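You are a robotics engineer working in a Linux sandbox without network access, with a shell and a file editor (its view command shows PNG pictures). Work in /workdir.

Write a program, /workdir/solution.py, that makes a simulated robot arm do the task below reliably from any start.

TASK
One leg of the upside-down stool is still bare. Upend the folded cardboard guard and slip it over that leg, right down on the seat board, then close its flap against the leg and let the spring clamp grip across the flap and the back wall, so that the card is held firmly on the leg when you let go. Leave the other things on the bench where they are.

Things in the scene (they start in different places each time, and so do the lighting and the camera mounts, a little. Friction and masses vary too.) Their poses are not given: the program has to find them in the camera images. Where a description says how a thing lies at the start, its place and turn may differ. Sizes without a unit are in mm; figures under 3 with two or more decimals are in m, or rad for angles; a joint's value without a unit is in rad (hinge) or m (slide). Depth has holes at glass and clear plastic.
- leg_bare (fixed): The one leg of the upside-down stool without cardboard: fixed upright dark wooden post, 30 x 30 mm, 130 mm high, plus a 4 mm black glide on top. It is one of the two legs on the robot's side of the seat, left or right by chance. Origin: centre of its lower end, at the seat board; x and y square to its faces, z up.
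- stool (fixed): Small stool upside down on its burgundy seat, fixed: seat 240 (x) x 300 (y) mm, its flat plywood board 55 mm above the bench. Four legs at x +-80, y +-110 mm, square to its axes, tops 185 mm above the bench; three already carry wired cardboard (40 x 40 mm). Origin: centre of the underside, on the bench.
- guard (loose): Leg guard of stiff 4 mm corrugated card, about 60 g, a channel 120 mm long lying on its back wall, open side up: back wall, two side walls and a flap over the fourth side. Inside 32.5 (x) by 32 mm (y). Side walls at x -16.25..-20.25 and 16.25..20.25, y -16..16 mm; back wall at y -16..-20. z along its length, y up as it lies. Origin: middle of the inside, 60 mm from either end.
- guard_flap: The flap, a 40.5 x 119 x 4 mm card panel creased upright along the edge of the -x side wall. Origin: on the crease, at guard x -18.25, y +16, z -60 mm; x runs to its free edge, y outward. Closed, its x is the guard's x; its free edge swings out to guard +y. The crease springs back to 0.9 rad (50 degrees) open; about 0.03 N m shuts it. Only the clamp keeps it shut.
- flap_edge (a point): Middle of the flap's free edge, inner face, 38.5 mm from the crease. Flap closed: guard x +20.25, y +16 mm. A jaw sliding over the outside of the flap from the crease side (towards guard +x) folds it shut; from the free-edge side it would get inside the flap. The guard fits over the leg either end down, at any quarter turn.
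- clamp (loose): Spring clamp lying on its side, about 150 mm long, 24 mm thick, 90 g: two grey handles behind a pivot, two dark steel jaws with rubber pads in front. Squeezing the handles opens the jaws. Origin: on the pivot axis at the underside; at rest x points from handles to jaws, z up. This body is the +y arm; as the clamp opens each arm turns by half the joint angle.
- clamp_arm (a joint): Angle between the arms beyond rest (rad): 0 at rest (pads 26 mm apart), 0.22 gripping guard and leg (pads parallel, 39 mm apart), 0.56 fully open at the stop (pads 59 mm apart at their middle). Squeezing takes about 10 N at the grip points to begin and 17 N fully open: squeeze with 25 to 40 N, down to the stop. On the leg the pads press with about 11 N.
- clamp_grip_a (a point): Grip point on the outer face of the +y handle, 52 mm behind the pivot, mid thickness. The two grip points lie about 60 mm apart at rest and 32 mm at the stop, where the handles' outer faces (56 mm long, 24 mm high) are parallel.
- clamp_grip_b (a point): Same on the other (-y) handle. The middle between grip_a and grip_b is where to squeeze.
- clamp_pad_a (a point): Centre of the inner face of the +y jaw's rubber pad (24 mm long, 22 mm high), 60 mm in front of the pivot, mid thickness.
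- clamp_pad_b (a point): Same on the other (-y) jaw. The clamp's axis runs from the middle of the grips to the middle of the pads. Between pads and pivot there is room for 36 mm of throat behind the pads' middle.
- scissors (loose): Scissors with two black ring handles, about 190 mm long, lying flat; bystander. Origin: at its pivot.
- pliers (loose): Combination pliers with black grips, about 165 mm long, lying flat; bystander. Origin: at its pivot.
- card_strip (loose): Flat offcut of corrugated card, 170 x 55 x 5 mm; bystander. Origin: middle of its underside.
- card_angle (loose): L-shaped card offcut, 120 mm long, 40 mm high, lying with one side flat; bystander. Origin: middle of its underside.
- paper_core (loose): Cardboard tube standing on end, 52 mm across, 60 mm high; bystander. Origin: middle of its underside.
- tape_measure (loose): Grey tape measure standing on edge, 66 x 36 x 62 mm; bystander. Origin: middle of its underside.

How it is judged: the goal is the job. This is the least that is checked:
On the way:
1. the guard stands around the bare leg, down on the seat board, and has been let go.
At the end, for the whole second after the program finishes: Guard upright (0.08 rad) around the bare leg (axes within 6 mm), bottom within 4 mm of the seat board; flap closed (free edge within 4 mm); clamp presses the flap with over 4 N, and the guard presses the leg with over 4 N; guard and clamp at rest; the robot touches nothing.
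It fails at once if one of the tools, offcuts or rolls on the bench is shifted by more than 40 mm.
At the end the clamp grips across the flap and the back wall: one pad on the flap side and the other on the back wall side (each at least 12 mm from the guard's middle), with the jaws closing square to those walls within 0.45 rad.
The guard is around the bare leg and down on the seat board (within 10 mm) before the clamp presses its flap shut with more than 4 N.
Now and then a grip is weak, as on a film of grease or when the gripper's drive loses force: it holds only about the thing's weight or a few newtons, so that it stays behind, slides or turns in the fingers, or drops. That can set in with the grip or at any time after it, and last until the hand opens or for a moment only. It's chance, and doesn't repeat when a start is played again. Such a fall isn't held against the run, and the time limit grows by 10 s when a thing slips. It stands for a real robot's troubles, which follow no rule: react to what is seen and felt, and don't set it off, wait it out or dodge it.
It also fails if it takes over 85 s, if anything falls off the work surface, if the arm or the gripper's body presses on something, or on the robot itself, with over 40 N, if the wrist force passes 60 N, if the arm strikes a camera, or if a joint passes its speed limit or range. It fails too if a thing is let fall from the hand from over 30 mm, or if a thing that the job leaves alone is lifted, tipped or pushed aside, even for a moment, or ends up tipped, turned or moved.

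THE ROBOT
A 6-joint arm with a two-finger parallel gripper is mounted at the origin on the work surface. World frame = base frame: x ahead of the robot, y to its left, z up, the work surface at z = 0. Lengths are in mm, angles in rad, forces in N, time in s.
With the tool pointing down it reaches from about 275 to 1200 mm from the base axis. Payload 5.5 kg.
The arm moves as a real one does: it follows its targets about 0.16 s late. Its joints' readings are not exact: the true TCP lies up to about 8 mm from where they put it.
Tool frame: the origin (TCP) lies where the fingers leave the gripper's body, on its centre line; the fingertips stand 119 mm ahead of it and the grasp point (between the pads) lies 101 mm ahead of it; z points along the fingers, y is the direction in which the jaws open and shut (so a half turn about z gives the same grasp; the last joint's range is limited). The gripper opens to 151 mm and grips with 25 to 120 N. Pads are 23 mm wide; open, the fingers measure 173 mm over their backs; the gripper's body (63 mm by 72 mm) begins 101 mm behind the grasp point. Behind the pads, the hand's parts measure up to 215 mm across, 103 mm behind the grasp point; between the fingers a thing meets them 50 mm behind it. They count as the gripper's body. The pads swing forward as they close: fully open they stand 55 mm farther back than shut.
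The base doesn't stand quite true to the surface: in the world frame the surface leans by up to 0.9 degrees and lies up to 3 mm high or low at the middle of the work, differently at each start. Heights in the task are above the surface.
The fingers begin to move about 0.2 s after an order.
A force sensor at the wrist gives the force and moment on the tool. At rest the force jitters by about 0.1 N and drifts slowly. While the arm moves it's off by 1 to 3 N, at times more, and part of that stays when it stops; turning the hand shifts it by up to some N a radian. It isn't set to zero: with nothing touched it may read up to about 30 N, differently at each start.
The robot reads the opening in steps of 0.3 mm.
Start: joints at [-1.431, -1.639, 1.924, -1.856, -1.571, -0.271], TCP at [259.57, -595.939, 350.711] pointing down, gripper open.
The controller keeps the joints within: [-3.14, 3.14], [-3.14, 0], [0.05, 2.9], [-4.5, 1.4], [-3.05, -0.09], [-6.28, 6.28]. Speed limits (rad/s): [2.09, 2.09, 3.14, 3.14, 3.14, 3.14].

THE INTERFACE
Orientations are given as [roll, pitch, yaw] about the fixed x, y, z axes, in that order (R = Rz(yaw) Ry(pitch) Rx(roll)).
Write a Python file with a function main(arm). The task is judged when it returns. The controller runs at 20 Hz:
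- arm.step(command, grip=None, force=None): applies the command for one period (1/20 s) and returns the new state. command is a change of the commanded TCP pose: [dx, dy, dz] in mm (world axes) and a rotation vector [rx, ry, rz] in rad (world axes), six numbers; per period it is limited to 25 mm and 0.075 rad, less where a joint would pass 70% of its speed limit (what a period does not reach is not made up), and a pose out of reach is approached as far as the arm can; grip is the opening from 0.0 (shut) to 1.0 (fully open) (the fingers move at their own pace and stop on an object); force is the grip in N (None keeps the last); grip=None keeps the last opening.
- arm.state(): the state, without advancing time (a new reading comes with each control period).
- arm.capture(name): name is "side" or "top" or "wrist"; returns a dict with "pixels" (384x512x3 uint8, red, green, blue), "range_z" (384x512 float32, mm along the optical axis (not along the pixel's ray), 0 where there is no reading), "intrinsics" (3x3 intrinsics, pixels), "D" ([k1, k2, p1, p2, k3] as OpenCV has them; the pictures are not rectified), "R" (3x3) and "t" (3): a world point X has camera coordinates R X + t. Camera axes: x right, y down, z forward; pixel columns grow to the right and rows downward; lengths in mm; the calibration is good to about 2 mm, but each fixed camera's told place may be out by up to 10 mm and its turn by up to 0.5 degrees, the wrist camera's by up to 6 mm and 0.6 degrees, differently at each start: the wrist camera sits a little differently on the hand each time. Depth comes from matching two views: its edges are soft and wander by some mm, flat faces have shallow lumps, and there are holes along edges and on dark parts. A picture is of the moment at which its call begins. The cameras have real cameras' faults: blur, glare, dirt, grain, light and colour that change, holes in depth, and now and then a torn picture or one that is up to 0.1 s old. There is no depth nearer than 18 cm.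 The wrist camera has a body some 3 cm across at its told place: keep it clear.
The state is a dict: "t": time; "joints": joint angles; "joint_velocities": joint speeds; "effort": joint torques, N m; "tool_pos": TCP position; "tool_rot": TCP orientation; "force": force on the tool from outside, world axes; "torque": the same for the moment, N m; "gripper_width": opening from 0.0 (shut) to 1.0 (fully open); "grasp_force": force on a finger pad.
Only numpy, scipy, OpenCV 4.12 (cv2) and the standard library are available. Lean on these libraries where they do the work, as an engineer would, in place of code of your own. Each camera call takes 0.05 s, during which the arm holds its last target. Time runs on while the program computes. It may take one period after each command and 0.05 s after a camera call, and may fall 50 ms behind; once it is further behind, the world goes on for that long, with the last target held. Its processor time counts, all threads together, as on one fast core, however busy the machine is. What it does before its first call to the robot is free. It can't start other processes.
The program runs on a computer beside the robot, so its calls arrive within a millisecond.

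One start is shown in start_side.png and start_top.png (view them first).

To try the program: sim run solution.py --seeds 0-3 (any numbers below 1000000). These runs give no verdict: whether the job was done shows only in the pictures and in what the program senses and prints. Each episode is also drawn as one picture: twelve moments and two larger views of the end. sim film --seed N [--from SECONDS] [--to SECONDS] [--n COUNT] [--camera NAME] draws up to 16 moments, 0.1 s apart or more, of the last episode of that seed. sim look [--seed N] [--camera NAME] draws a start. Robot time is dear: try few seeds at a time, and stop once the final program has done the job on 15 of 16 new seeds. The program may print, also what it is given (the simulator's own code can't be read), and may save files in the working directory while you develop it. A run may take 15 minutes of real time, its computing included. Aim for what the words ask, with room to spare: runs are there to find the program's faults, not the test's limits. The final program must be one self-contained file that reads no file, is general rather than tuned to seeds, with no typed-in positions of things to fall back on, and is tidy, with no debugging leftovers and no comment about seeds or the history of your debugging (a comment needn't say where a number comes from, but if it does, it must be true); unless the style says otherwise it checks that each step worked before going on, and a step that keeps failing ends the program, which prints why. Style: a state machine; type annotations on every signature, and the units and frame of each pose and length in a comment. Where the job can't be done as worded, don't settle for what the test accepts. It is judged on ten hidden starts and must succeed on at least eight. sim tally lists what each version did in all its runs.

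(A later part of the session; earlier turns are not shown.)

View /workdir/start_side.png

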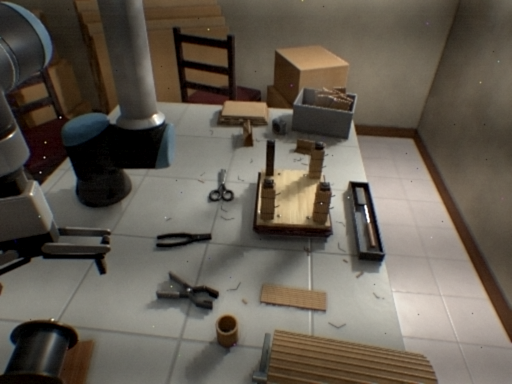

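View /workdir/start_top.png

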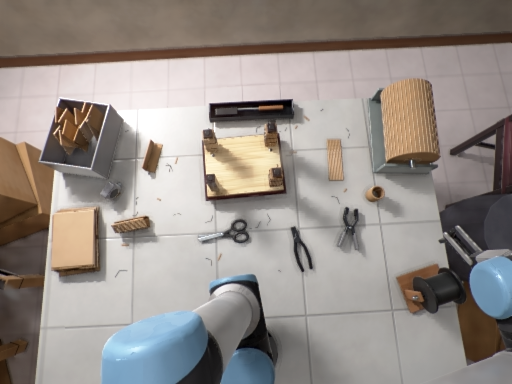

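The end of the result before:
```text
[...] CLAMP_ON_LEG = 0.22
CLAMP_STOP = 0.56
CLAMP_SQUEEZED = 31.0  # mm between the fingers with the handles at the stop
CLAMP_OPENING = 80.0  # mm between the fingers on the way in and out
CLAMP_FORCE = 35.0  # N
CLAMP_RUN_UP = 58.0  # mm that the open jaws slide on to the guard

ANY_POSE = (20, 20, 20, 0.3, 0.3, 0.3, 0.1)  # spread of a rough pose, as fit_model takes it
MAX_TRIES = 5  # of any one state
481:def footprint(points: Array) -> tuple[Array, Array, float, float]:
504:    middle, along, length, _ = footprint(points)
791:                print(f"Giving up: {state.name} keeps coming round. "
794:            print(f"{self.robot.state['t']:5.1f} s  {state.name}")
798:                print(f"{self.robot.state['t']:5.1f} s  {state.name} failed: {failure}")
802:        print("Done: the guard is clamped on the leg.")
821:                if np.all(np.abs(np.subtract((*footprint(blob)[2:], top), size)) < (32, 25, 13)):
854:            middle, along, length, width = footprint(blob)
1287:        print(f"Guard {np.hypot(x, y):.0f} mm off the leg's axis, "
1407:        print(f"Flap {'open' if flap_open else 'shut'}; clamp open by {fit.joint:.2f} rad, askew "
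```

```bash
cd /workdir && md5sum solution.py && sim run solution.py --seeds 200-215 > f2.txt; grep -v " s  [A-Z_]*$\|printed\|drawn" f2.txt
```

```text
205acfd02289abd4b05258c9a67233ed  solution.py
seed 200: ran (37.78 s, 1.68 s of it while the program computed)
  peaks (forces smoothed over 0.04 s; joint_speed as a share of its limit): {'wrist_N': 12.55, 'joint_speed': 0.41}
    Guard 1 mm off the leg's axis, 0 mm over the board.
    Flap shut; clamp open by 0.23 rad, askew by -0.00 rad, its pads at (2, 0, -1) mm in the guard.
    Done: the guard is clamped on the leg.
seed 201: ran (39.27 s, 1.77 s of it while the program computed)
  peaks (forces smoothed over 0.04 s; joint_speed as a share of its limit): {'wrist_N': 11.45, 'joint_speed': 0.48}
    Guard 3 mm off the leg's axis, 0 mm over the board.
    Flap shut; clamp open by 0.22 rad, askew by 0.04 rad, its pads at (3, -0, -0) mm in the guard.
    Done: the guard is clamped on the leg.
seed 202: ran (40.13 s, 1.73 s of it while the program computed)
  peaks (forces smoothed over 0.04 s; joint_speed as a share of its limit): {'wrist_N': 12.81, 'joint_speed': 0.44}
    Guard 1 mm off the leg's axis, 0 mm over the board.
    Flap shut; clamp open by 0.23 rad, askew by 0.00 rad, its pads at (0, 0, -1) mm in the guard.
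    Done: the guard is clamped on the leg.
seed 203: ran (37.04 s, 1.59 s of it while the program computed)
  peaks (forces smoothed over 0.04 s; joint_speed as a share of its limit): {'wrist_N': 13.25, 'joint_speed': 0.49}
    Guard 1 mm off the leg's axis, 0 mm over the board.
    Flap shut; clamp open by 0.23 rad, askew by -0.01 rad, its pads at (2, 0, -1) mm in the guard.
    Done: the guard is clamped on the leg.
seed 204: ran (36.97 s, 1.27 s of it while the program computed)
  peaks (forces smoothed over 0.04 s; joint_speed as a share of its limit): {'wrist_N': 11.28, 'joint_speed': 0.45}
    Guard 2 mm off the leg's axis, 0 mm over the board.
    Flap shut; clamp open by 0.23 rad, askew by 0.00 rad, its pads at (2, 0, -1) mm in the guard.
    Done: the guard is clamped on the leg.
seed 205: ran (36.78 s, 1.48 s of it while the program computed)
  peaks (forces smoothed over 0.04 s; joint_speed as a share of its limit): {'wrist_N': 12.58, 'joint_speed': 0.41}
    Guard 3 mm off the leg's axis, 0 mm over the board.
    Flap shut; clamp open by 0.23 rad, askew by 0.00 rad, its pads at (2, -0, -0) mm in the guard.
    Done: the guard is clamped on the leg.
seed 206: ran (57.2 s, 2.65 s of it while the program computed)
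  peaks (forces smoothed over 0.04 s; joint_speed as a share of its limit): {'wrist_N': 13.44, 'joint_speed': 0.46}
     19.5 s  CHECK_GUARD failed: the guard does not stand round the leg
    Guard 1 mm off the leg's axis, 0 mm over the board.
    Flap shut; clamp open by 0.22 rad, askew by 0.02 rad, its pads at (0, 0, 1) mm in the guard.
    Done: the guard is clamped on the leg.
seed 207: ran (39.53 s, 1.52 s of it while the program computed)
  peaks (forces smoothed over 0.04 s; joint_speed as a share of its limit): {'wrist_N': 17.87, 'joint_speed': 0.45}
    Guard 2 mm off the leg's axis, -0 mm over the board.
    Flap shut; clamp open by 0.24 rad, askew by 0.01 rad, its pads at (0, 1, 1) mm in the guard.
    Done: the guard is clamped on the leg.
seed 208: ran (42.38 s, 1.48 s of it while the program computed)
  peaks (forces smoothed over 0.04 s; joint_speed as a share of its limit): {'wrist_N': 14.09, 'joint_speed': 0.39}
    Guard 1 mm off the leg's axis, 0 mm over the board.
    Flap shut; clamp open by 0.23 rad, askew by -0.01 rad, its pads at (2, 0, -2) mm in the guard.
    Done: the guard is clamped on the leg.
seed 209: ran (37.13 s, 1.58 s of it while the program computed)
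  peaks (forces smoothed over 0.04 s; joint_speed as a share of its limit): {'wrist_N': 14.84, 'joint_speed': 0.51}
    Guard 10 mm off the leg's axis, 0 mm over the board.
    Flap shut; clamp open by 0.23 rad, askew by 0.01 rad, its pads at (1, -0, 1) mm in the guard.
    Done: the guard is clamped on the leg.
seed 210: ran (39.31 s, 1.91 s of it while the program computed)
  peaks (forces smoothed over 0.04 s; joint_speed as a share of its limit): {'wrist_N': 12.57, 'joint_speed': 0.6}
    Guard 1 mm off the leg's axis, 1 mm over the board.
    Flap shut; clamp open by 0.23 rad, askew by 0.00 rad, its pads at (2, 0, -2) mm in the guard.
    Done: the guard is clamped on the leg.
seed 211: ran (39.31 s, 1.51 s of it while the program computed)
  peaks (forces smoothed over 0.04 s; joint_speed as a share of its limit): {'wrist_N': 17.47, 'joint_speed': 0.52}
    Guard 8 mm off the leg's axis, -0 mm over the board.
    Flap shut; clamp open by 0.23 rad, askew by 0.01 rad, its pads at (1, 0, 1) mm in the guard.
    Done: the guard is clamped on the leg.
seed 212: ran (40.45 s, 1.65 s of it while the program computed)
  peaks (forces smoothed over 0.04 s; joint_speed as a share of its limit): {'wrist_N': 12.94, 'joint_speed': 0.42}
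    Guard 3 mm off the leg's axis, 1 mm over the board.
    Flap shut; clamp open by 0.23 rad, askew by -0.01 rad, its pads at (0, -0, -1) mm in the guard.
    Done: the guard is clamped on the leg.
seed 213: ran (38.39 s, 1.84 s of it while the program computed)
  peaks (forces smoothed over 0.04 s; joint_speed as a share of its limit): {'wrist_N': 12.28, 'joint_speed': 0.59}
    Guard 1 mm off the leg's axis, 1 mm over the board.
    Flap shut; clamp open by 0.22 rad, askew by -0.01 rad, its pads at (1, 0, -2) mm in the guard.
    Done: the guard is clamped on the leg.
seed 214: ran (39.16 s, 1.41 s of it while the program computed)
  peaks (forces smoothed over 0.04 s; joint_speed as a share of its limit): {'wrist_N': 12.41, 'joint_speed': 0.44}
    Guard 3 mm off the leg's axis, -1 mm over the board.
    Flap shut; clamp open by 0.22 rad, askew by 0.02 rad, its pads at (0, -0, 0) mm in the guard.
    Done: the guard is clamped on the leg.
seed 215: ran (39.39 s, 1.29 s of it while the program computed)
  peaks (forces smoothed over 0.04 s; joint_speed as a share of its limit): {'wrist_N': 14.87, 'joint_speed': 0.44}
    Guard 3 mm off the leg's axis, -0 mm over the board.
    Flap shut; clamp open by 0.23 rad, askew by 0.00 rad, its pads at (1, 0, 1) mm in the guard.
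    Done: the guard is clamped on the leg.
16 run
```

```bash
cd /workdir && ls -t pics | head -20; grep -A28 "^seed 206\|^seed 209" f2.txt | head -80; grep -n "def check_guard" -A45 solution.py
```

```text
film_103_215.png
film_103_214.png
film_103_213.png
film_103_212.png
film_103_211.png
film_103_210.png
film_103_209.png
film_103_208.png
film_103_207.png
film_103_206.png
film_103_205.png
film_103_204.png
film_103_203.png
film_103_202.png
film_103_201.png
film_103_200.png
film_87_42.png
film_86_41.png
film_85_40.png
film_84_101.png
seed 206: ran (57.2 s, 2.65 s of it while the program computed)
  peaks (forces smoothed over 0.04 s; joint_speed as a share of its limit): {'wrist_N': 13.44, 'joint_speed': 0.46}
  printed:
      0.0 s  SURVEY
      1.1 s  PICK_GUARD
      7.2 s  ALIGN_GUARD
     11.5 s  LOWER_GUARD
     19.0 s  CHECK_GUARD
     19.5 s  CHECK_GUARD failed: the guard does not stand round the leg
     19.5 s  RECOVER
     20.3 s  SEARCH
     22.4 s  PICK_GUARD
     29.7 s  ALIGN_GUARD
     32.1 s  LOWER_GUARD
     38.5 s  CHECK_GUARD
    Guard 1 mm off the leg's axis, 0 mm over the board.
     39.0 s  PICK_CLAMP
     46.7 s  ALIGN_CLAMP
     51.1 s  SET_CLAMP
     54.6 s  CHECK_CLAMP
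    Flap shut; clamp open by 0.22 rad, askew by 0.02 rad, its pads at (0, 0, 1) mm in the guard.
    Done: the guard is clamped on the leg.
seed 207: ran (39.53 s, 1.52 s of it while the program computed)
  peaks (forces smoothed over 0.04 s; joint_speed as a share of its limit): {'wrist_N': 17.87, 'joint_speed': 0.45}
  printed:
      0.0 s  SURVEY
      0.9 s  PICK_GUARD
      9.3 s  ALIGN_GUARD
     14.2 s  LOWER_GUARD
--
seed 209: ran (37.13 s, 1.58 s of it while the program computed)
  peaks (forces smoothed over 0.04 s; joint_speed as a share of its limit): {'wrist_N': 14.84, 'joint_speed': 0.51}
  printed:
      0.0 s  SURVEY
      0.9 s  PICK_GUARD
      7.1 s  ALIGN_GUARD
     11.4 s  LOWER_GUARD
     18.8 s  CHECK_GUARD
    Guard 10 mm off the leg's axis, 0 mm over the board.
     19.3 s  PICK_CLAMP
     26.6 s  ALIGN_CLAMP
     30.8 s  SET_CLAMP
     34.5 s  CHECK_CLAMP
    Flap shut; clamp open by 0.23 rad, askew by 0.01 rad, its pads at (1, -0, 1) mm in the guard.
    Done: the guard is clamped on the leg.
seed 210: ran (39.31 s, 1.91 s of it while the program computed)
  peaks (forces smoothed over 0.04 s; joint_speed as a share of its limit): {'wrist_N': 12.57, 'joint_speed': 0.6}
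  printed:
      0.0 s  SURVEY
      1.0 s  PICK_GUARD
      8.6 s  ALIGN_GUARD
     13.4 s  LOWER_GUARD
     19.6 s  CHECK_GUARD
    Guard 1 mm off the leg's axis, 1 mm over the board.
     20.1 s  PICK_CLAMP
     28.2 s  ALIGN_CLAMP
     33.0 s  SET_CLAMP
     36.6 s  CHECK_CLAMP
    Flap shut; clamp open by 0.23 rad, askew by 0.00 rad, its pads at (2, 0, -2) mm in the guard.
--
seed 206 drawn, picture: /workdir/pics/film_103_206.png
seed 207 drawn, picture: /workdir/pics/film_103_207.png
seed 208 drawn, picture: /workdir/pics/film_103_208.png
seed 209 drawn, picture: /workdir/pics/film_103_209.png
seed 210 drawn, picture: /workdir/pics/film_103_210.png
seed 211 drawn, picture: /workdir/pics/film_103_211.png
seed 212 drawn, picture: /workdir/pics/film_103_212.png
seed 213 drawn, picture: /workdir/pics/film_103_213.png
seed 214 drawn, picture: /workdir/pics/film_103_214.png
seed 215 drawn, picture: /workdir/pics/film_103_215.png
16 run
1274:    def check_guard(self) -> State:
1275-        """See that the guard stands round the leg, on the board."""
1276-        self.go(self.lookout, 270.0)
1277-        view, points = self.wrist_view(apply(self.leg, 60 * Z), 330.0)
1278-        self.refit_stool(view, points)
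1279-        local = apply(inv(self.leg), points)
1280-        points = points[(local[:, 2] > 6) & (leg_shape().distance(local) > 1.5)]
1281-        fit = fit_model(guard_shape, Fit(self.leg @ self.seat, FLAP_OPEN), view, points,
1282-                        (4, 5, 20, 0.03, 0.02, 0.05, 0.3), (15, 6, 3))
1283-        x, y, z = apply(inv(self.leg), fit.pose[:3, 3])
1284-        if fit.quality < 0.6 or fit.support < 800 or np.hypot(x, y) > 10:
1285-            raise NotSeen("the guard does not stand round the leg")
1286-        self.guard.fit = fit
1287-        print(f"Guard {np.hypot(x, y):.0f} mm off the leg's axis, "
1288-              f"{z - GUARD_HALF_LENGTH:.0f} mm over the board.")
1289-        if z > GUARD_HALF_LENGTH + 4:
1290-            raise StepFailed("the guard is stuck above the board")
1291-        self.guard_play = apply(inv(self.leg @ self.seat), fit.pose[:3, 3])[1]
1292-        self.part = self.clamp
1293-        return State.PICK_CLAMP
1294-
1295-    # ---- the clamp
1296-
1297-    def pick_clamp(self) -> State:
1298-        """Look at the clamp from close by, squeeze its handles to the stop and lift it."""
1299-        robot, clamp = self.robot, self.clamp
1300-        robot.step(robot.target, CLAMP_OPENING, CLAMP_FORCE)
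1301-        for _ in range(3):
1302-            stand = self.clamp_face_up() @ shift((15, 0, 80)) @ clamp_grasp(0.0)
1303-            if stand[2, 2] > -0.8 or self.room([stand], CLAMP_OPENING, self.obstacles())[0] < 20:
1304-                stand = self.overlook(clamp.fit.pose[:3, 3])
1305-            self.go(stand, 260.0)
1306-            self.locate(clamp)
1307-            tool = self.clamp_face_up() @ clamp_grasp(0.0)
1308-            if np.linalg.norm(rotvec_between(stand, tool)) < 0.3:
1309-                break
1310-        variant = self.clamp_variant(self.obstacles(self.surroundings))
1311-        tool = clamp.fit.pose @ clamp_grasp(clamp.fit.joint) @ variant @ CLAMP_SWING
1312-        if np.linalg.norm(rotvec_between(stand, tool)) > 0.3:
1313-            self.go(tool @ shift(-STAND_OFF * Z), 260.0)
1314-        self.reach(tool)
1315-        clamp.held = Fit(inv(clamp_grasp(CLAMP_STOP) @ variant), CLAMP_STOP)
1316-        self.picked_at = robot.target
1317-        robot.close_on(CLAMP_SQUEEZED, CLAMP_FORCE)
1318-        self.lift_clamp()
1319-        return State.ALIGN_CLAMP
```

```bash
cd /workdir && sim film --seed 206 --from 16.5 --to 20 --n 16; sim film --seed 209 --from 16.3 --to 19.5 --n 16; grep -n "def lower_guard" -A75 solution.py
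```

View /workdir/pics/film_103_206.png

View /workdir/pics/film_103_209.png

```text
picture: /workdir/pics/part_4_206.png
picture: /workdir/pics/part_5_209.png
1231:    def lower_guard(self) -> State:
1232-        """Feed the guard over the leg's top, slide it down to the board and let go."""
1233-        robot = self.robot
1234-        start, zero = robot.target, robot.rest_force()
1235-        across = start[:3, 1]
1236-        down = unit(-self.leg[:3, 2] + across * (across @ self.leg[:3, 2]))
1237-        for offset in (0.0, 1.2, -1.2, 2.4, -2.4):  # mm along the tool's y
1238-            above = shift(offset * across) @ start
1239-            robot.follow([above], 40.0)
1240-            if not robot.probe(shift(15 * down) @ above, 18.0, zero, 5.0):
1241-                break
1242-            robot.follow([shift(-4 * down) @ robot.target], 40.0)
1243-        else:
1244-            raise StepFailed("the guard keeps catching on the top of the leg")
1245-        left = self.slide_down(down, LEG_LENGTH - 7, zero)
1246-        if left > 20:
1247-            raise StepFailed(f"the guard jams {left:.0f} mm above the board")
1248-        for width in robot.opening() + np.arange(-0.5, 3.5, 0.25):  # mm; lest the flap snap open
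1249-            robot.step(robot.target, width)
1250-        self.let_go(GUARD_OPENING)
1251-        return State.CHECK_GUARD
1252-
1253-    def slide_down(self, down: Array, depth: float, zero: Array) -> float:
1254-        """Lower until the guard stands, yielding sideways; return the depth (mm) not used.
1255-
1256-        down: direction (world). depth: expected way (mm). zero: force (N) with nothing touched.
1257-        """
1258-        robot, left = self.robot, depth
1259-        while left > -5:
1260-            force = robot.state["force"] - zero
1261-            push = -force @ down
1262-            sideways = force + push * down
1263-            if push > (5.5 if left < 6 else 14.0):
1264-                robot.step(robot.pose())
1265-                break
1266-            size = np.linalg.norm(sideways)
1267-            give = sideways * min(0.03 * max(size - 3.0, 0.0), 0.25) / max(size, 1e-6)  # mm
1268-            speed = 15.0 if max(size, push) > 8 else np.clip(7 * (left - 4), 6, 55)  # mm/s
1269-            advance = PERIOD * speed
1270-            robot.step(shift(advance * down + give) @ robot.target)
1271-            left -= advance
1272-        return float(left)
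1273-
1274-    def check_guard(self) -> State:
1275-        """See that the guard stands round the leg, on the board."""
1276-        self.go(self.lookout, 270.0)
1277-        view, points = self.wrist_view(apply(self.leg, 60 * Z), 330.0)
1278-        self.refit_stool(view, points)
1279-        local = apply(inv(self.leg), points)
1280-        points = points[(local[:, 2] > 6) & (leg_shape().distance(local) > 1.5)]
1281-        fit = fit_model(guard_shape, Fit(self.leg @ self.seat, FLAP_OPEN), view, points,
1282-                        (4, 5, 20, 0.03, 0.02, 0.05, 0.3), (15, 6, 3))
1283-        x, y, z = apply(inv(self.leg), fit.pose[:3, 3])
1284-        if fit.quality < 0.6 or fit.support < 800 or np.hypot(x, y) > 10:
1285-            raise NotSeen("the guard does not stand round the leg")
1286-        self.guard.fit = fit
1287-        print(f"Guard {np.hypot(x, y):.0f} mm off the leg's axis, "
1288-              f"{z - GUARD_HALF_LENGTH:.0f} mm over the board.")
1289-        if z > GUARD_HALF_LENGTH + 4:
1290-            raise StepFailed("the guard is stuck above the board")
1291-        self.guard_play = apply(inv(self.leg @ self.seat), fit.pose[:3, 3])[1]
1292-        self.part = self.clamp
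1293-        return State.PICK_CLAMP
1294-
1295-    # ---- the clamp
1296-
1297-    def pick_clamp(self) -> State:
1298-        """Look at the clamp from close by, squeeze its handles to the stop and lift it."""
1299-        robot, clamp = self.robot, self.clamp
1300-        robot.step(robot.target, CLAMP_OPENING, CLAMP_FORCE)
1301-        for _ in range(3):
1302-            stand = self.clamp_face_up() @ shift((15, 0, 80)) @ clamp_grasp(0.0)
1303-            if stand[2, 2] > -0.8 or self.room([stand], CLAMP_OPENING, self.obstacles())[0] < 20:
1304-                stand = self.overlook(clamp.fit.pose[:3, 3])
1305-            self.go(stand, 260.0)
1306-            self.locate(clamp)
```

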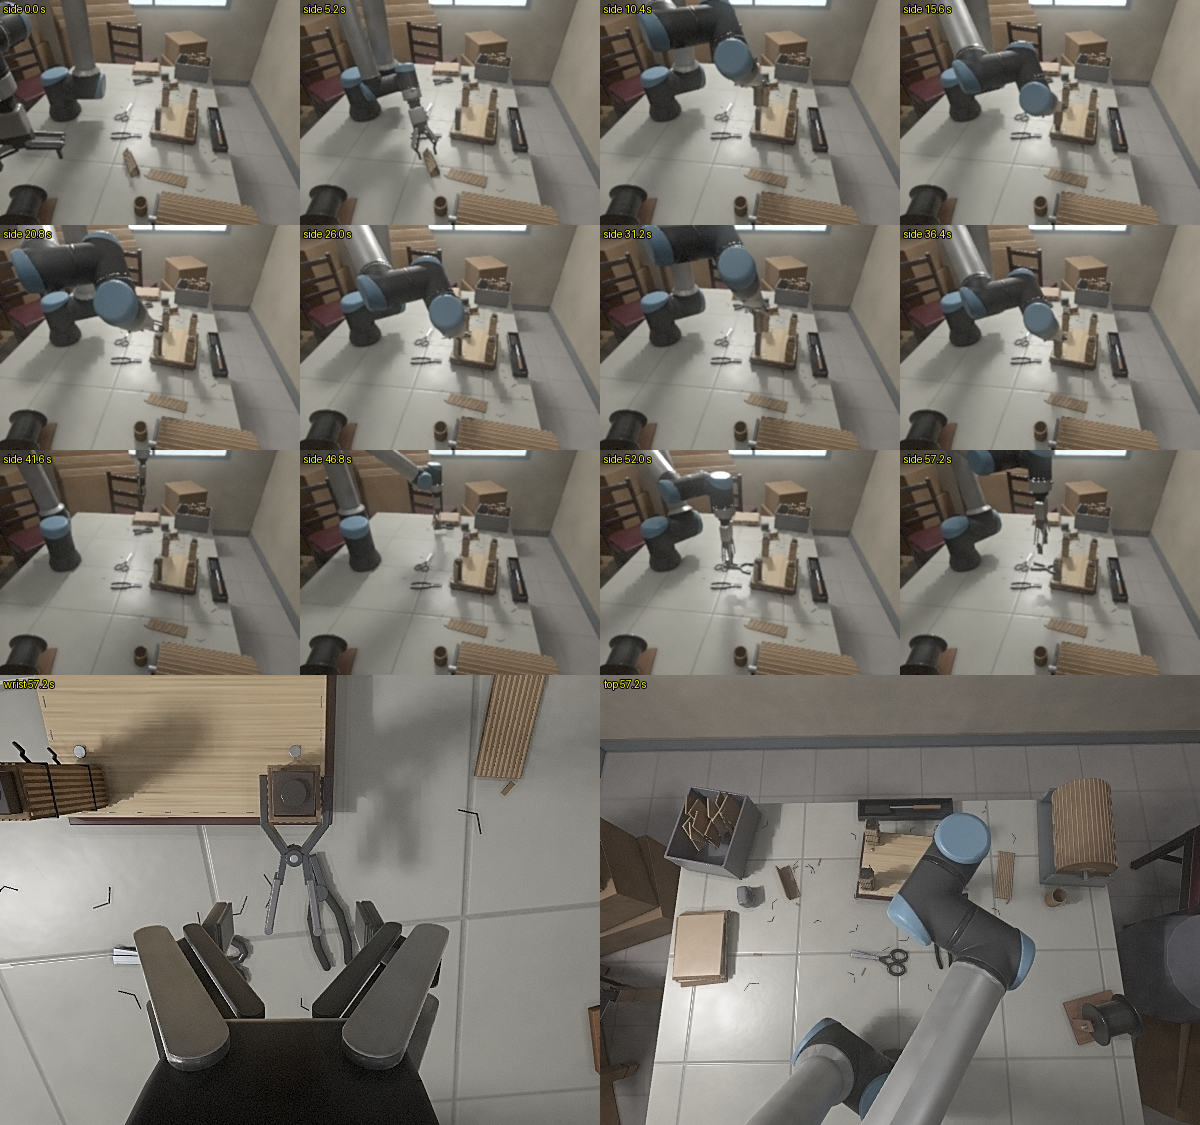

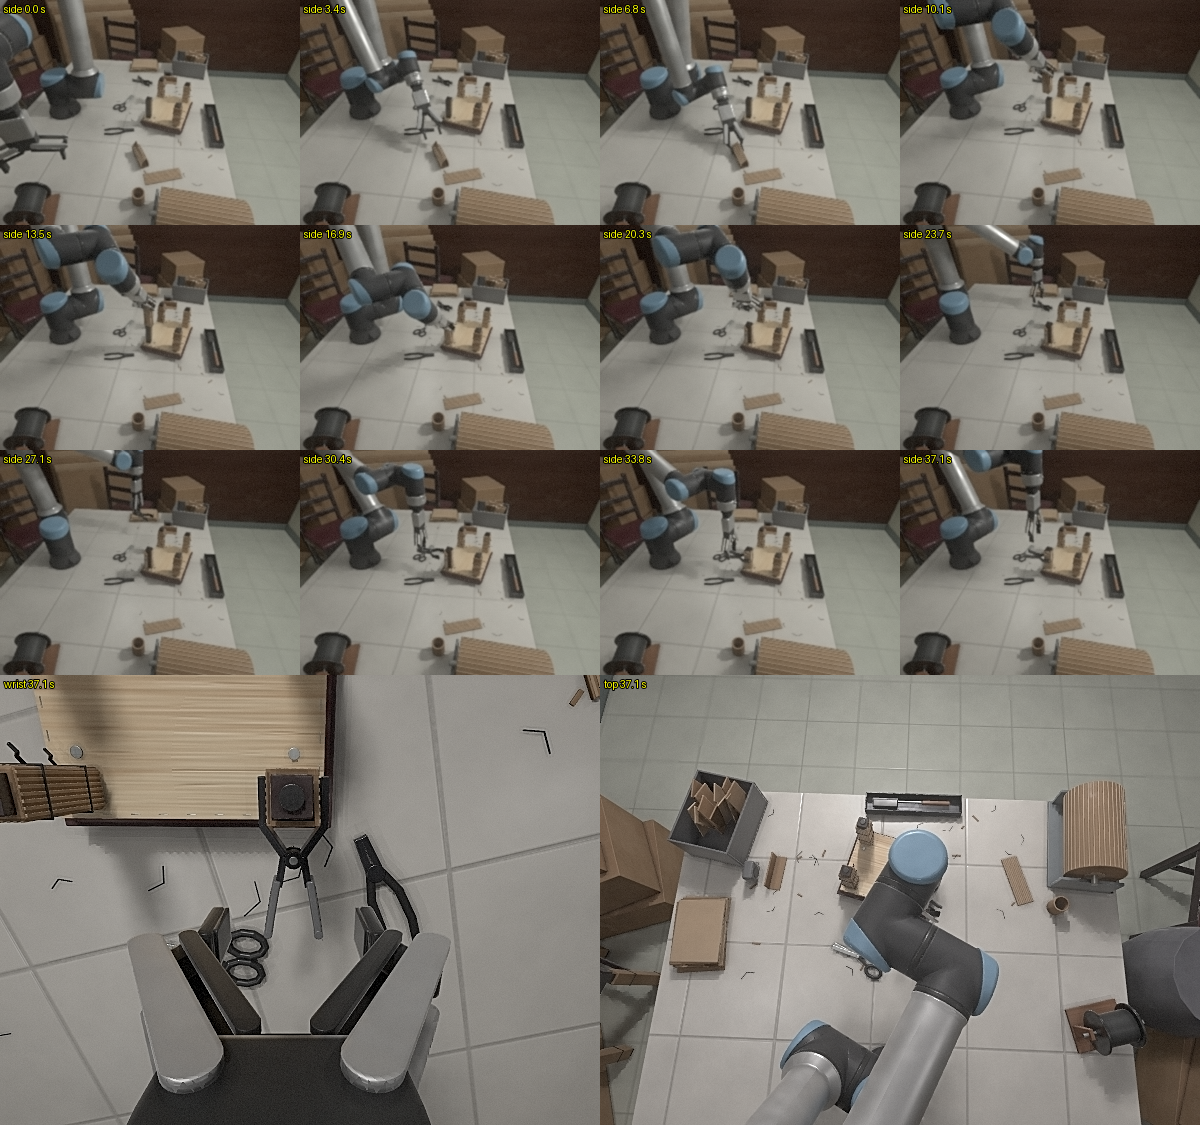

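```bash
cd /workdir && sim film --seed 206 --from 16.5 --to 19.5 --n 16 --camera wrist; sim film --seed 209 --from 16.0 --to 19.0 --n 16 --camera wrist; grep -n "def let_go" -A22 solution.py; grep -n "^GUARD_OPENING\|^FLAP_\|^GUARD_FORCE" solution.py
```

```text
picture: /workdir/pics/part_6_206.png
picture: /workdir/pics/part_7_209.png
1416:    def let_go(self, opening: float) -> None:
1417-        """Open the fingers to an opening (mm) and draw the hand back along its axis."""
1418-        robot = self.robot
1419-        if self.part is self.clamp and robot.opening() > 2:
1420-            robot.ease_fingers(min(opening, 62.0), CLAMP_FORCE)
1421-        robot.set_fingers(opening, self.part.force)
1422-        self.part.held = None
1423-        robot.follow([robot.target @ shift(-LOOK_BACK * Z)], 150.0)
1424-
1425-    def put_down(self, tool: Array, search: float, opening: float) -> None:
1426-        """Lower the held part to a tool pose, feeling for the bench from search (mm) above."""
1427-        robot = self.robot
1428-        robot.holding = None
1429-        self.go(shift(search * Z) @ tool, 310.0)
1430-        zero = robot.rest_force()
1431-        if search < 10 or not robot.probe(shift(10 * Z) @ tool, 20.0, zero, 6.0):
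1432-            robot.probe(tool, 10.0, zero, 6.0)
1433-        self.let_go(opening)
1434-
1435-    def set_aside(self, part: Part) -> None:
1436-        """Put a badly held part down, so that it can be gripped afresh.
1437-
1438-        It may swing down from the fingers, so the bench is felt for from its full length up.
61:FLAP_OPEN = 0.85
62:FLAP_BIAS = 0.75  # a fit seen from the flap side lies this far towards the crease
63:GUARD_OPENING = 66.0  # mm between the fingers on the way in and out
64:GUARD_FORCE = 27.0  # N
```

View /workdir/pics/part_6_206.png

View /workdir/pics/part_7_209.png

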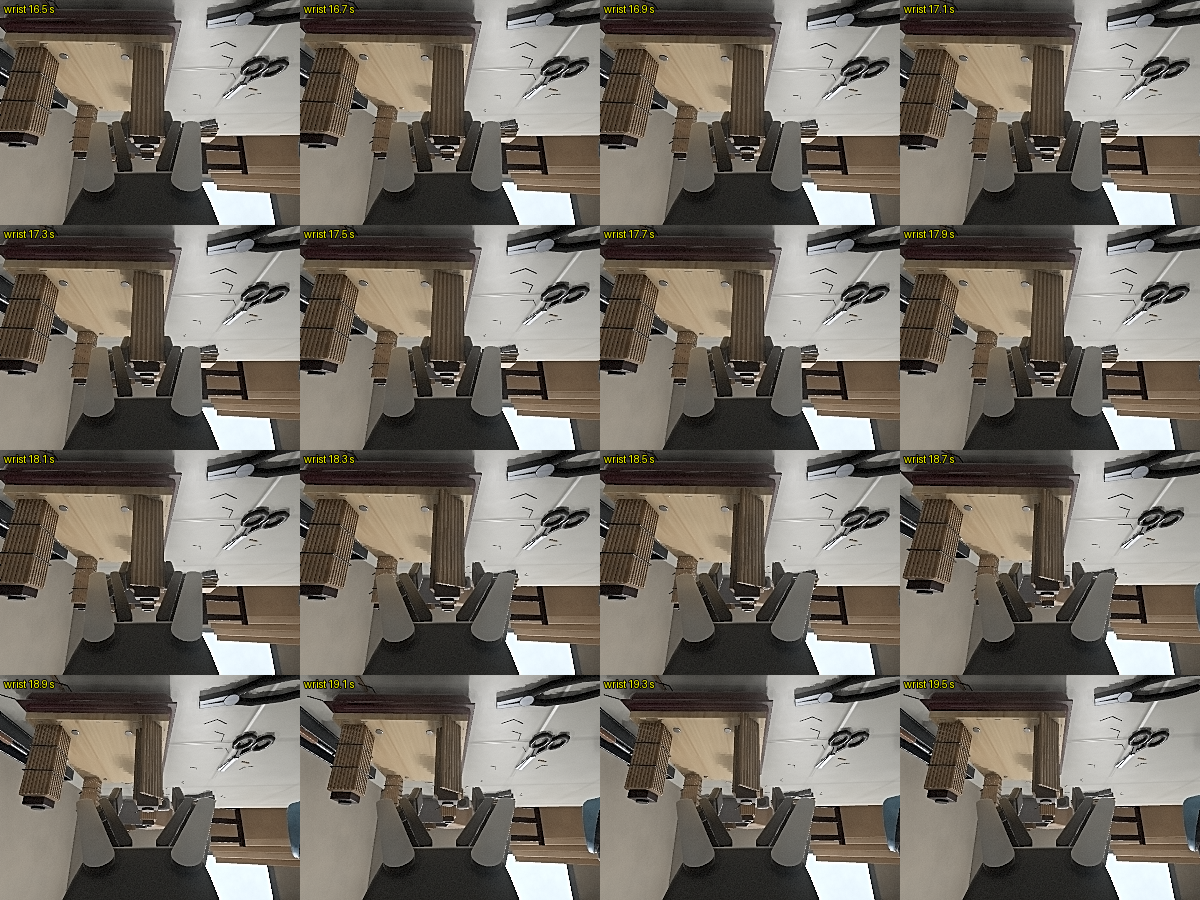

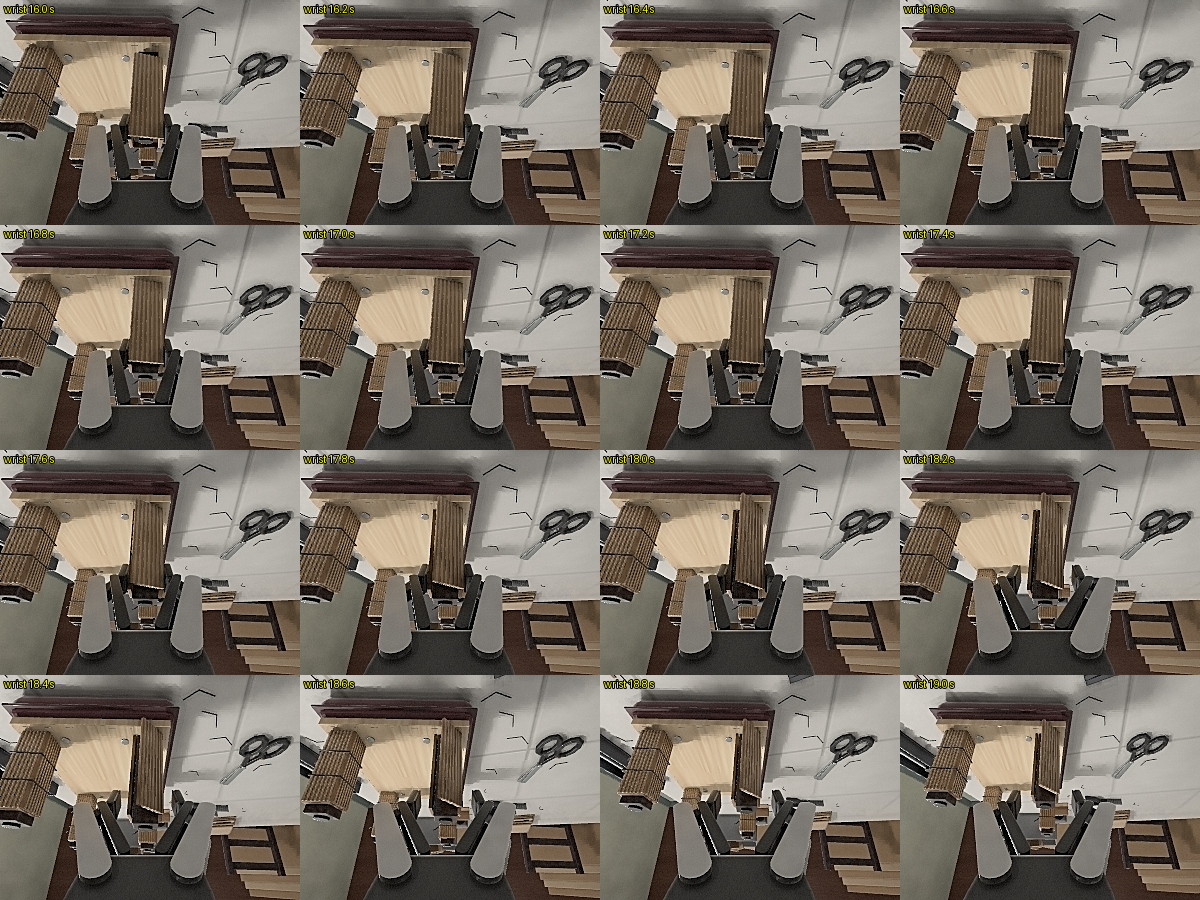

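```bash
cd /workdir && python3 -c "
import cv2,numpy as np
W=[];S=[]
for s in range(200,216):
    im=cv2.imread(f'pics/film_103_{s}.png')
    w=im[720:990,170:430].copy(); w=cv2.resize(w,None,fx=1.3,fy=1.3); cv2.putText(w,str(s),(4,20),0,.7,(0,255,255),2); W.append(w)
    a=im[40:225,80:260]; b=im[490:675,980:1160]
    p=np.hstack([a,b]).copy(); cv2.putText(p,str(s),(4,16),0,.55,(0,255,255),2); S.append(p)
g=lambda L:np.vstack([np.hstack(L[i:i+4]) for i in range(0,16,4)])
cv2.imwrite('ends.png',g(W)); cv2.imwrite('sides.png',g(S))
"; sim tally | tail -15; md5sum solution.py
```

View /workdir/ends.png

View /workdir/sides.png

```text
versions 1-14: 58 runs
version 15, dev.py: 3 runs, on seeds 28-30; peak wrist force 50 N, highest fall 0 mm, largest shift of a thing to be left alone 0 mm
version 16, dev.py: 4 runs, on seeds 1-4; peak wrist force 14 N, highest fall 0 mm, largest shift of a thing to be left alone 0 mm
version 17, dev.py: 1 runs, on seeds 21; peak wrist force 62 N, highest fall 73 mm, largest shift of a thing to be left alone 0 mm
version 18, dev.py: 2 runs, on seeds 33-34; peak wrist force 16 N, highest fall 0 mm, largest shift of a thing to be left alone 0 mm
version 19, dev.py: 2 runs, on seeds 8,10; peak wrist force 16 N, highest fall 65 mm, largest shift of a thing to be left alone 8 mm
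version 20, dev.py: 4 runs, on seeds 21,36-38; peak wrist force 14 N, highest fall 128 mm, largest shift of a thing to be left alone 3 mm
version 21, solution.py: 8 runs, on seeds 100-107; peak wrist force 15 N, highest fall 0 mm, largest shift of a thing to be left alone 0 mm
version 22, dev.py: 2 runs, on seeds 100-101; peak wrist force 13 N, highest fall 0 mm, largest shift of a thing to be left alone 0 mm
version 23, dev.py: 1 runs, on seeds 40; peak wrist force 12 N, highest fall 0 mm, largest shift of a thing to be left alone 0 mm
version 24, dev.py: 1 runs, on seeds 41; peak wrist force 26 N, highest fall 0 mm, largest shift of a thing to be left alone 0 mm
version 25, dev.py: 1 runs, on seeds 42; peak wrist force 12 N, highest fall 18 mm, largest shift of a thing to be left alone 0 mm
version 26, solution.py as it stands: 16 runs, on seeds 200-215; peak wrist force 18 N, highest fall 0 mm, largest shift of a thing to be left alone 2 mm
205acfd02289abd4b05258c9a67233ed  solution.py
```

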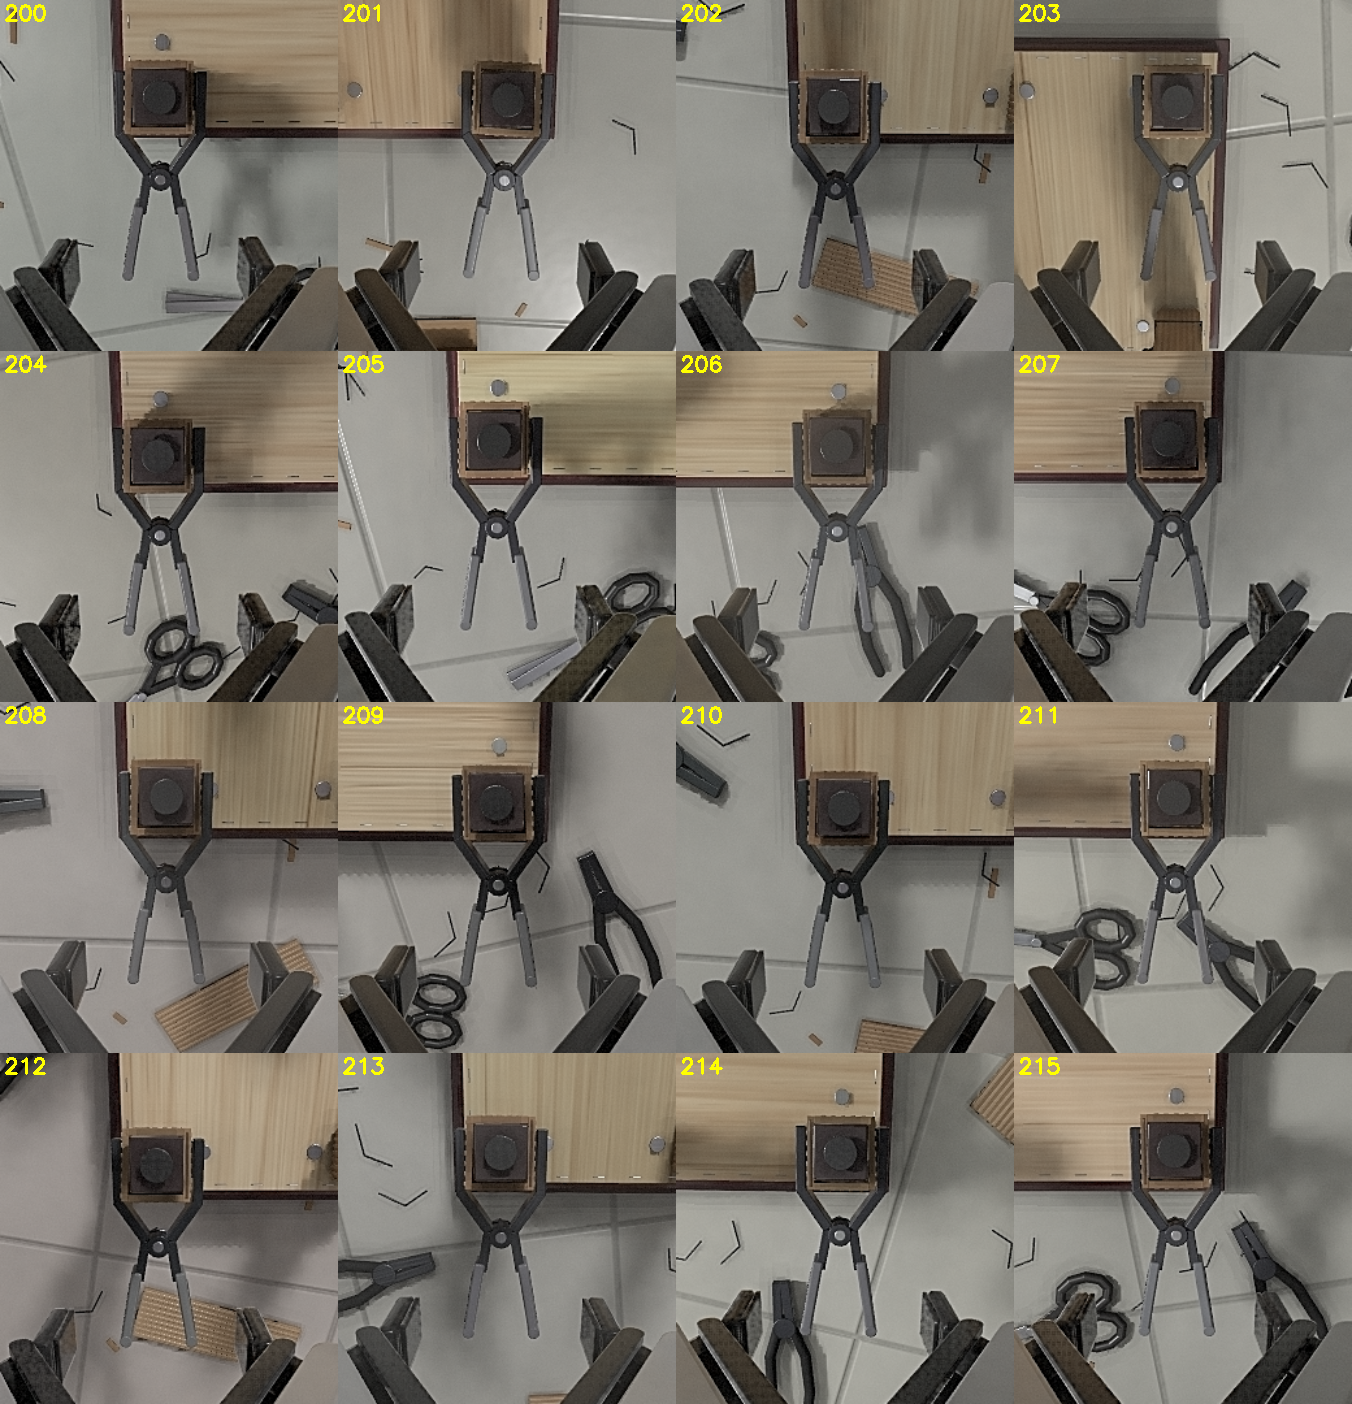

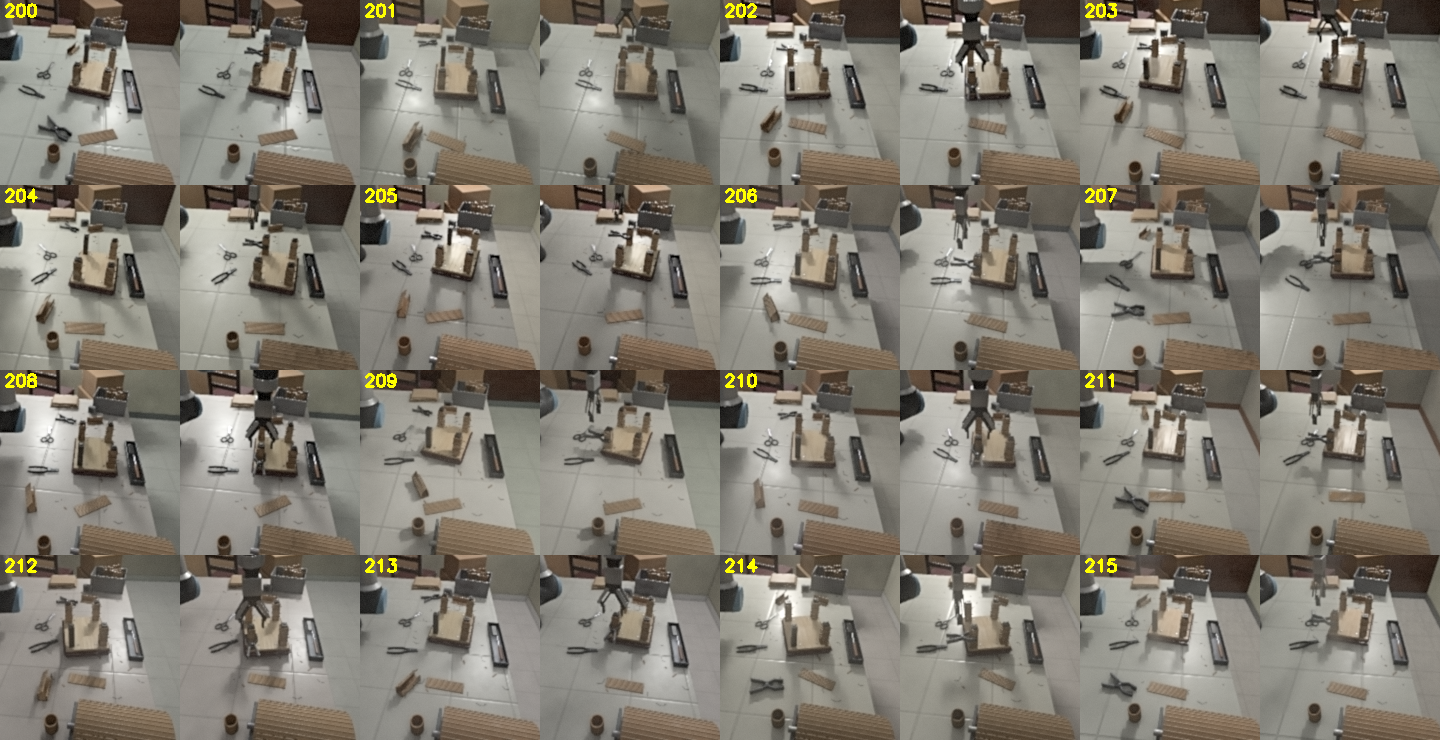

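```bash
cd /workdir && sim tally --help; sim tally | head -12; tail -5 f2.txt; grep -n -i "shift\|moved\|fall" f2.txt
```

```bash
cd /workdir && sim film --help; grep -n "def obstacles" -A25 solution.py; grep -n "def room" -A22 solution.py
```

```text
usage: sim tally [-h] [program]

positional arguments:
  program

options:
  -h, --help  show this help message and exit
versions 1-14: 58 runs
version 15, dev.py: 3 runs, on seeds 28-30; peak wrist force 50 N, highest fall 0 mm, largest shift of a thing to be left alone 0 mm
version 16, dev.py: 4 runs, on seeds 1-4; peak wrist force 14 N, highest fall 0 mm, largest shift of a thing to be left alone 0 mm
version 17, dev.py: 1 runs, on seeds 21; peak wrist force 62 N, highest fall 73 mm, largest shift of a thing to be left alone 0 mm
version 18, dev.py: 2 runs, on seeds 33-34; peak wrist force 16 N, highest fall 0 mm, largest shift of a thing to be left alone 0 mm
version 19, dev.py: 2 runs, on seeds 8,10; peak wrist force 16 N, highest fall 65 mm, largest shift of a thing to be left alone 8 mm
version 20, dev.py: 4 runs, on seeds 21,36-38; peak wrist force 14 N, highest fall 128 mm, largest shift of a thing to be left alone 3 mm
version 21, solution.py: 8 runs, on seeds 100-107; peak wrist force 15 N, highest fall 0 mm, largest shift of a thing to be left alone 0 mm
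version 22, dev.py: 2 runs, on seeds 100-101; peak wrist force 13 N, highest fall 0 mm, largest shift of a thing to be left alone 0 mm
version 23, dev.py: 1 runs, on seeds 40; peak wrist force 12 N, highest fall 0 mm, largest shift of a thing to be left alone 0 mm
version 24, dev.py: 1 runs, on seeds 41; peak wrist force 26 N, highest fall 0 mm, largest shift of a thing to be left alone 0 mm
version 25, dev.py: 1 runs, on seeds 42; peak wrist force 12 N, highest fall 18 mm, largest shift of a thing to be left alone 0 mm
seed 212 drawn, picture: /workdir/pics/film_103_212.png
seed 213 drawn, picture: /workdir/pics/film_103_213.png
seed 214 drawn, picture: /workdir/pics/film_103_214.png
seed 215 drawn, picture: /workdir/pics/film_103_215.png
16 run
```

```text
usage: sim film [-h] [--seed SEED] [--from START] [--to STOP] [--n N]
                [--camera CAMERA]

options:
  -h, --help       show this help message and exit
  --seed SEED
  --from START
  --to STOP
  --n N
  --camera CAMERA
949:    def obstacles(self, seen: Array | None = None) -> Array:
950-        """Points (mm, world) to keep clear of. Close to the part, only seen ones count."""
951-        far = np.linalg.norm(self.scenery - self.part.fit.pose[:3, 3], axis=1) > 90
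952-        return np.vstack([self.scenery[far], apply(self.leg, self.stool.samples(22.0)),
953-                          np.empty((0, 3)) if seen is None else seen])
954-
955-    def room(self, tools: Sequence[Array], opening: float, obstacles: Array) -> tuple[float, float]:
956-        """Least clearance (mm) at a series of tool poses and the time (s) to turn the joints."""
957-        joints, least, seconds = self.robot.joints(), np.inf, 0.0
958-        for tool in tools:
959-            before, joints = joints, solve_joints(tool, joints)
960-            if joints is None:
961-                return -np.inf, 0.0
962-            least = min(least, clearance(joints, opening, obstacles))
963-            seconds += np.abs(joints - before).max() / 1.35
964-        return least, seconds
965-
966-    def can_close(self, tool: Array, opening: float, width: float) -> bool:
967-        """Whether the fingers miss bench and stool as they close (mm) from an open tool pose."""
968-        tip = TIP_Z - pad_setback(opening)
969-        swept = Shape([box((-PAD_HALF_WIDTH, side * width / 2, tip - 40),
970-                           (PAD_HALF_WIDTH, side * (opening / 2 + 11), tip)) for side in (1, -1)])
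971-        points = apply(tool, swept.samples(15.0))
972-        return bool(apply(inv(self.bench), points)[:, 2].min() > 1
973-                    and self.stool.distance(apply(inv(self.leg), points)).min() > 1)
974-
489:def roomiest_spot(view: View, height: Array, pose: Array) -> Array:
490-    """A pose moved a short way over the bench to where it is farthest from everything.
491-
492-    height: of each of the view's pixels above the bench (mm).
493-    """
494-    room = ndimage.distance_transform_edt(np.abs(ndimage.gaussian_filter(height, 1.5)) < 3.2)
495-    places = np.nan_to_num(view.grid[..., :2])
496-    handy = ((np.linalg.norm(places - pose[:2, 3], axis=2) < 150)
497-             & (np.linalg.norm(places, axis=2) > 480))
498-    best = places.reshape(-1, 2)[np.argmax(room * handy)] if handy.any() else pose[:2, 3]
499-    return shift((*(best - pose[:2, 3]), 0)) @ pose
500-
501-
502-def guard_starts(points: Array, any_way_up: bool) -> list[Fit]:
503-    """Guesses at the guard's pose from its points (mm, world)."""
504-    middle, along, length, _ = footprint(points)
505-    top = np.percentile(points[:, 2], 97)
506-    if not any_way_up:
507-        return [Fit(frame(middle + (top - 45) * Z, axis, np.cross(Z, axis)), FLAP_OPEN)
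508-                for axis in (along, -along)]
509-    if length < 95:
510-        axis, middle, across = Z, middle + (top - GUARD_HALF_LENGTH) * Z, along
511-    else:
--
955:    def room(self, tools: Sequence[Array], opening: float, obstacles: Array) -> tuple[float, float]:
956-        """Least clearance (mm) at a series of tool poses and the time (s) to turn the joints."""
957-        joints, least, seconds = self.robot.joints(), np.inf, 0.0
958-        for tool in tools:
959-            before, joints = joints, solve_joints(tool, joints)
960-            if joints is None:
961-                return -np.inf, 0.0
962-            least = min(least, clearance(joints, opening, obstacles))
963-            seconds += np.abs(joints - before).max() / 1.35
964-        return least, seconds
965-
966-    def can_close(self, tool: Array, opening: float, width: float) -> bool:
967-        """Whether the fingers miss bench and stool as they close (mm) from an open tool pose."""
968-        tip = TIP_Z - pad_setback(opening)
969-        swept = Shape([box((-PAD_HALF_WIDTH, side * width / 2, tip - 40),
970-                           (PAD_HALF_WIDTH, side * (opening / 2 + 11), tip)) for side in (1, -1)])
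971-        points = apply(tool, swept.samples(15.0))
972-        return bool(apply(inv(self.bench), points)[:, 2].min() > 1
973-                    and self.stool.distance(apply(inv(self.leg), points)).min() > 1)
974-
975-    def grasp_room(self, grasp: Grasp, obstacles: Array) -> tuple[float, float]:
976-        """Least clearance (mm) on the way into a grip on the guard, and the time (s) to there."""
977-        tool = self.guard.fit.pose @ grasp.open_tool
```

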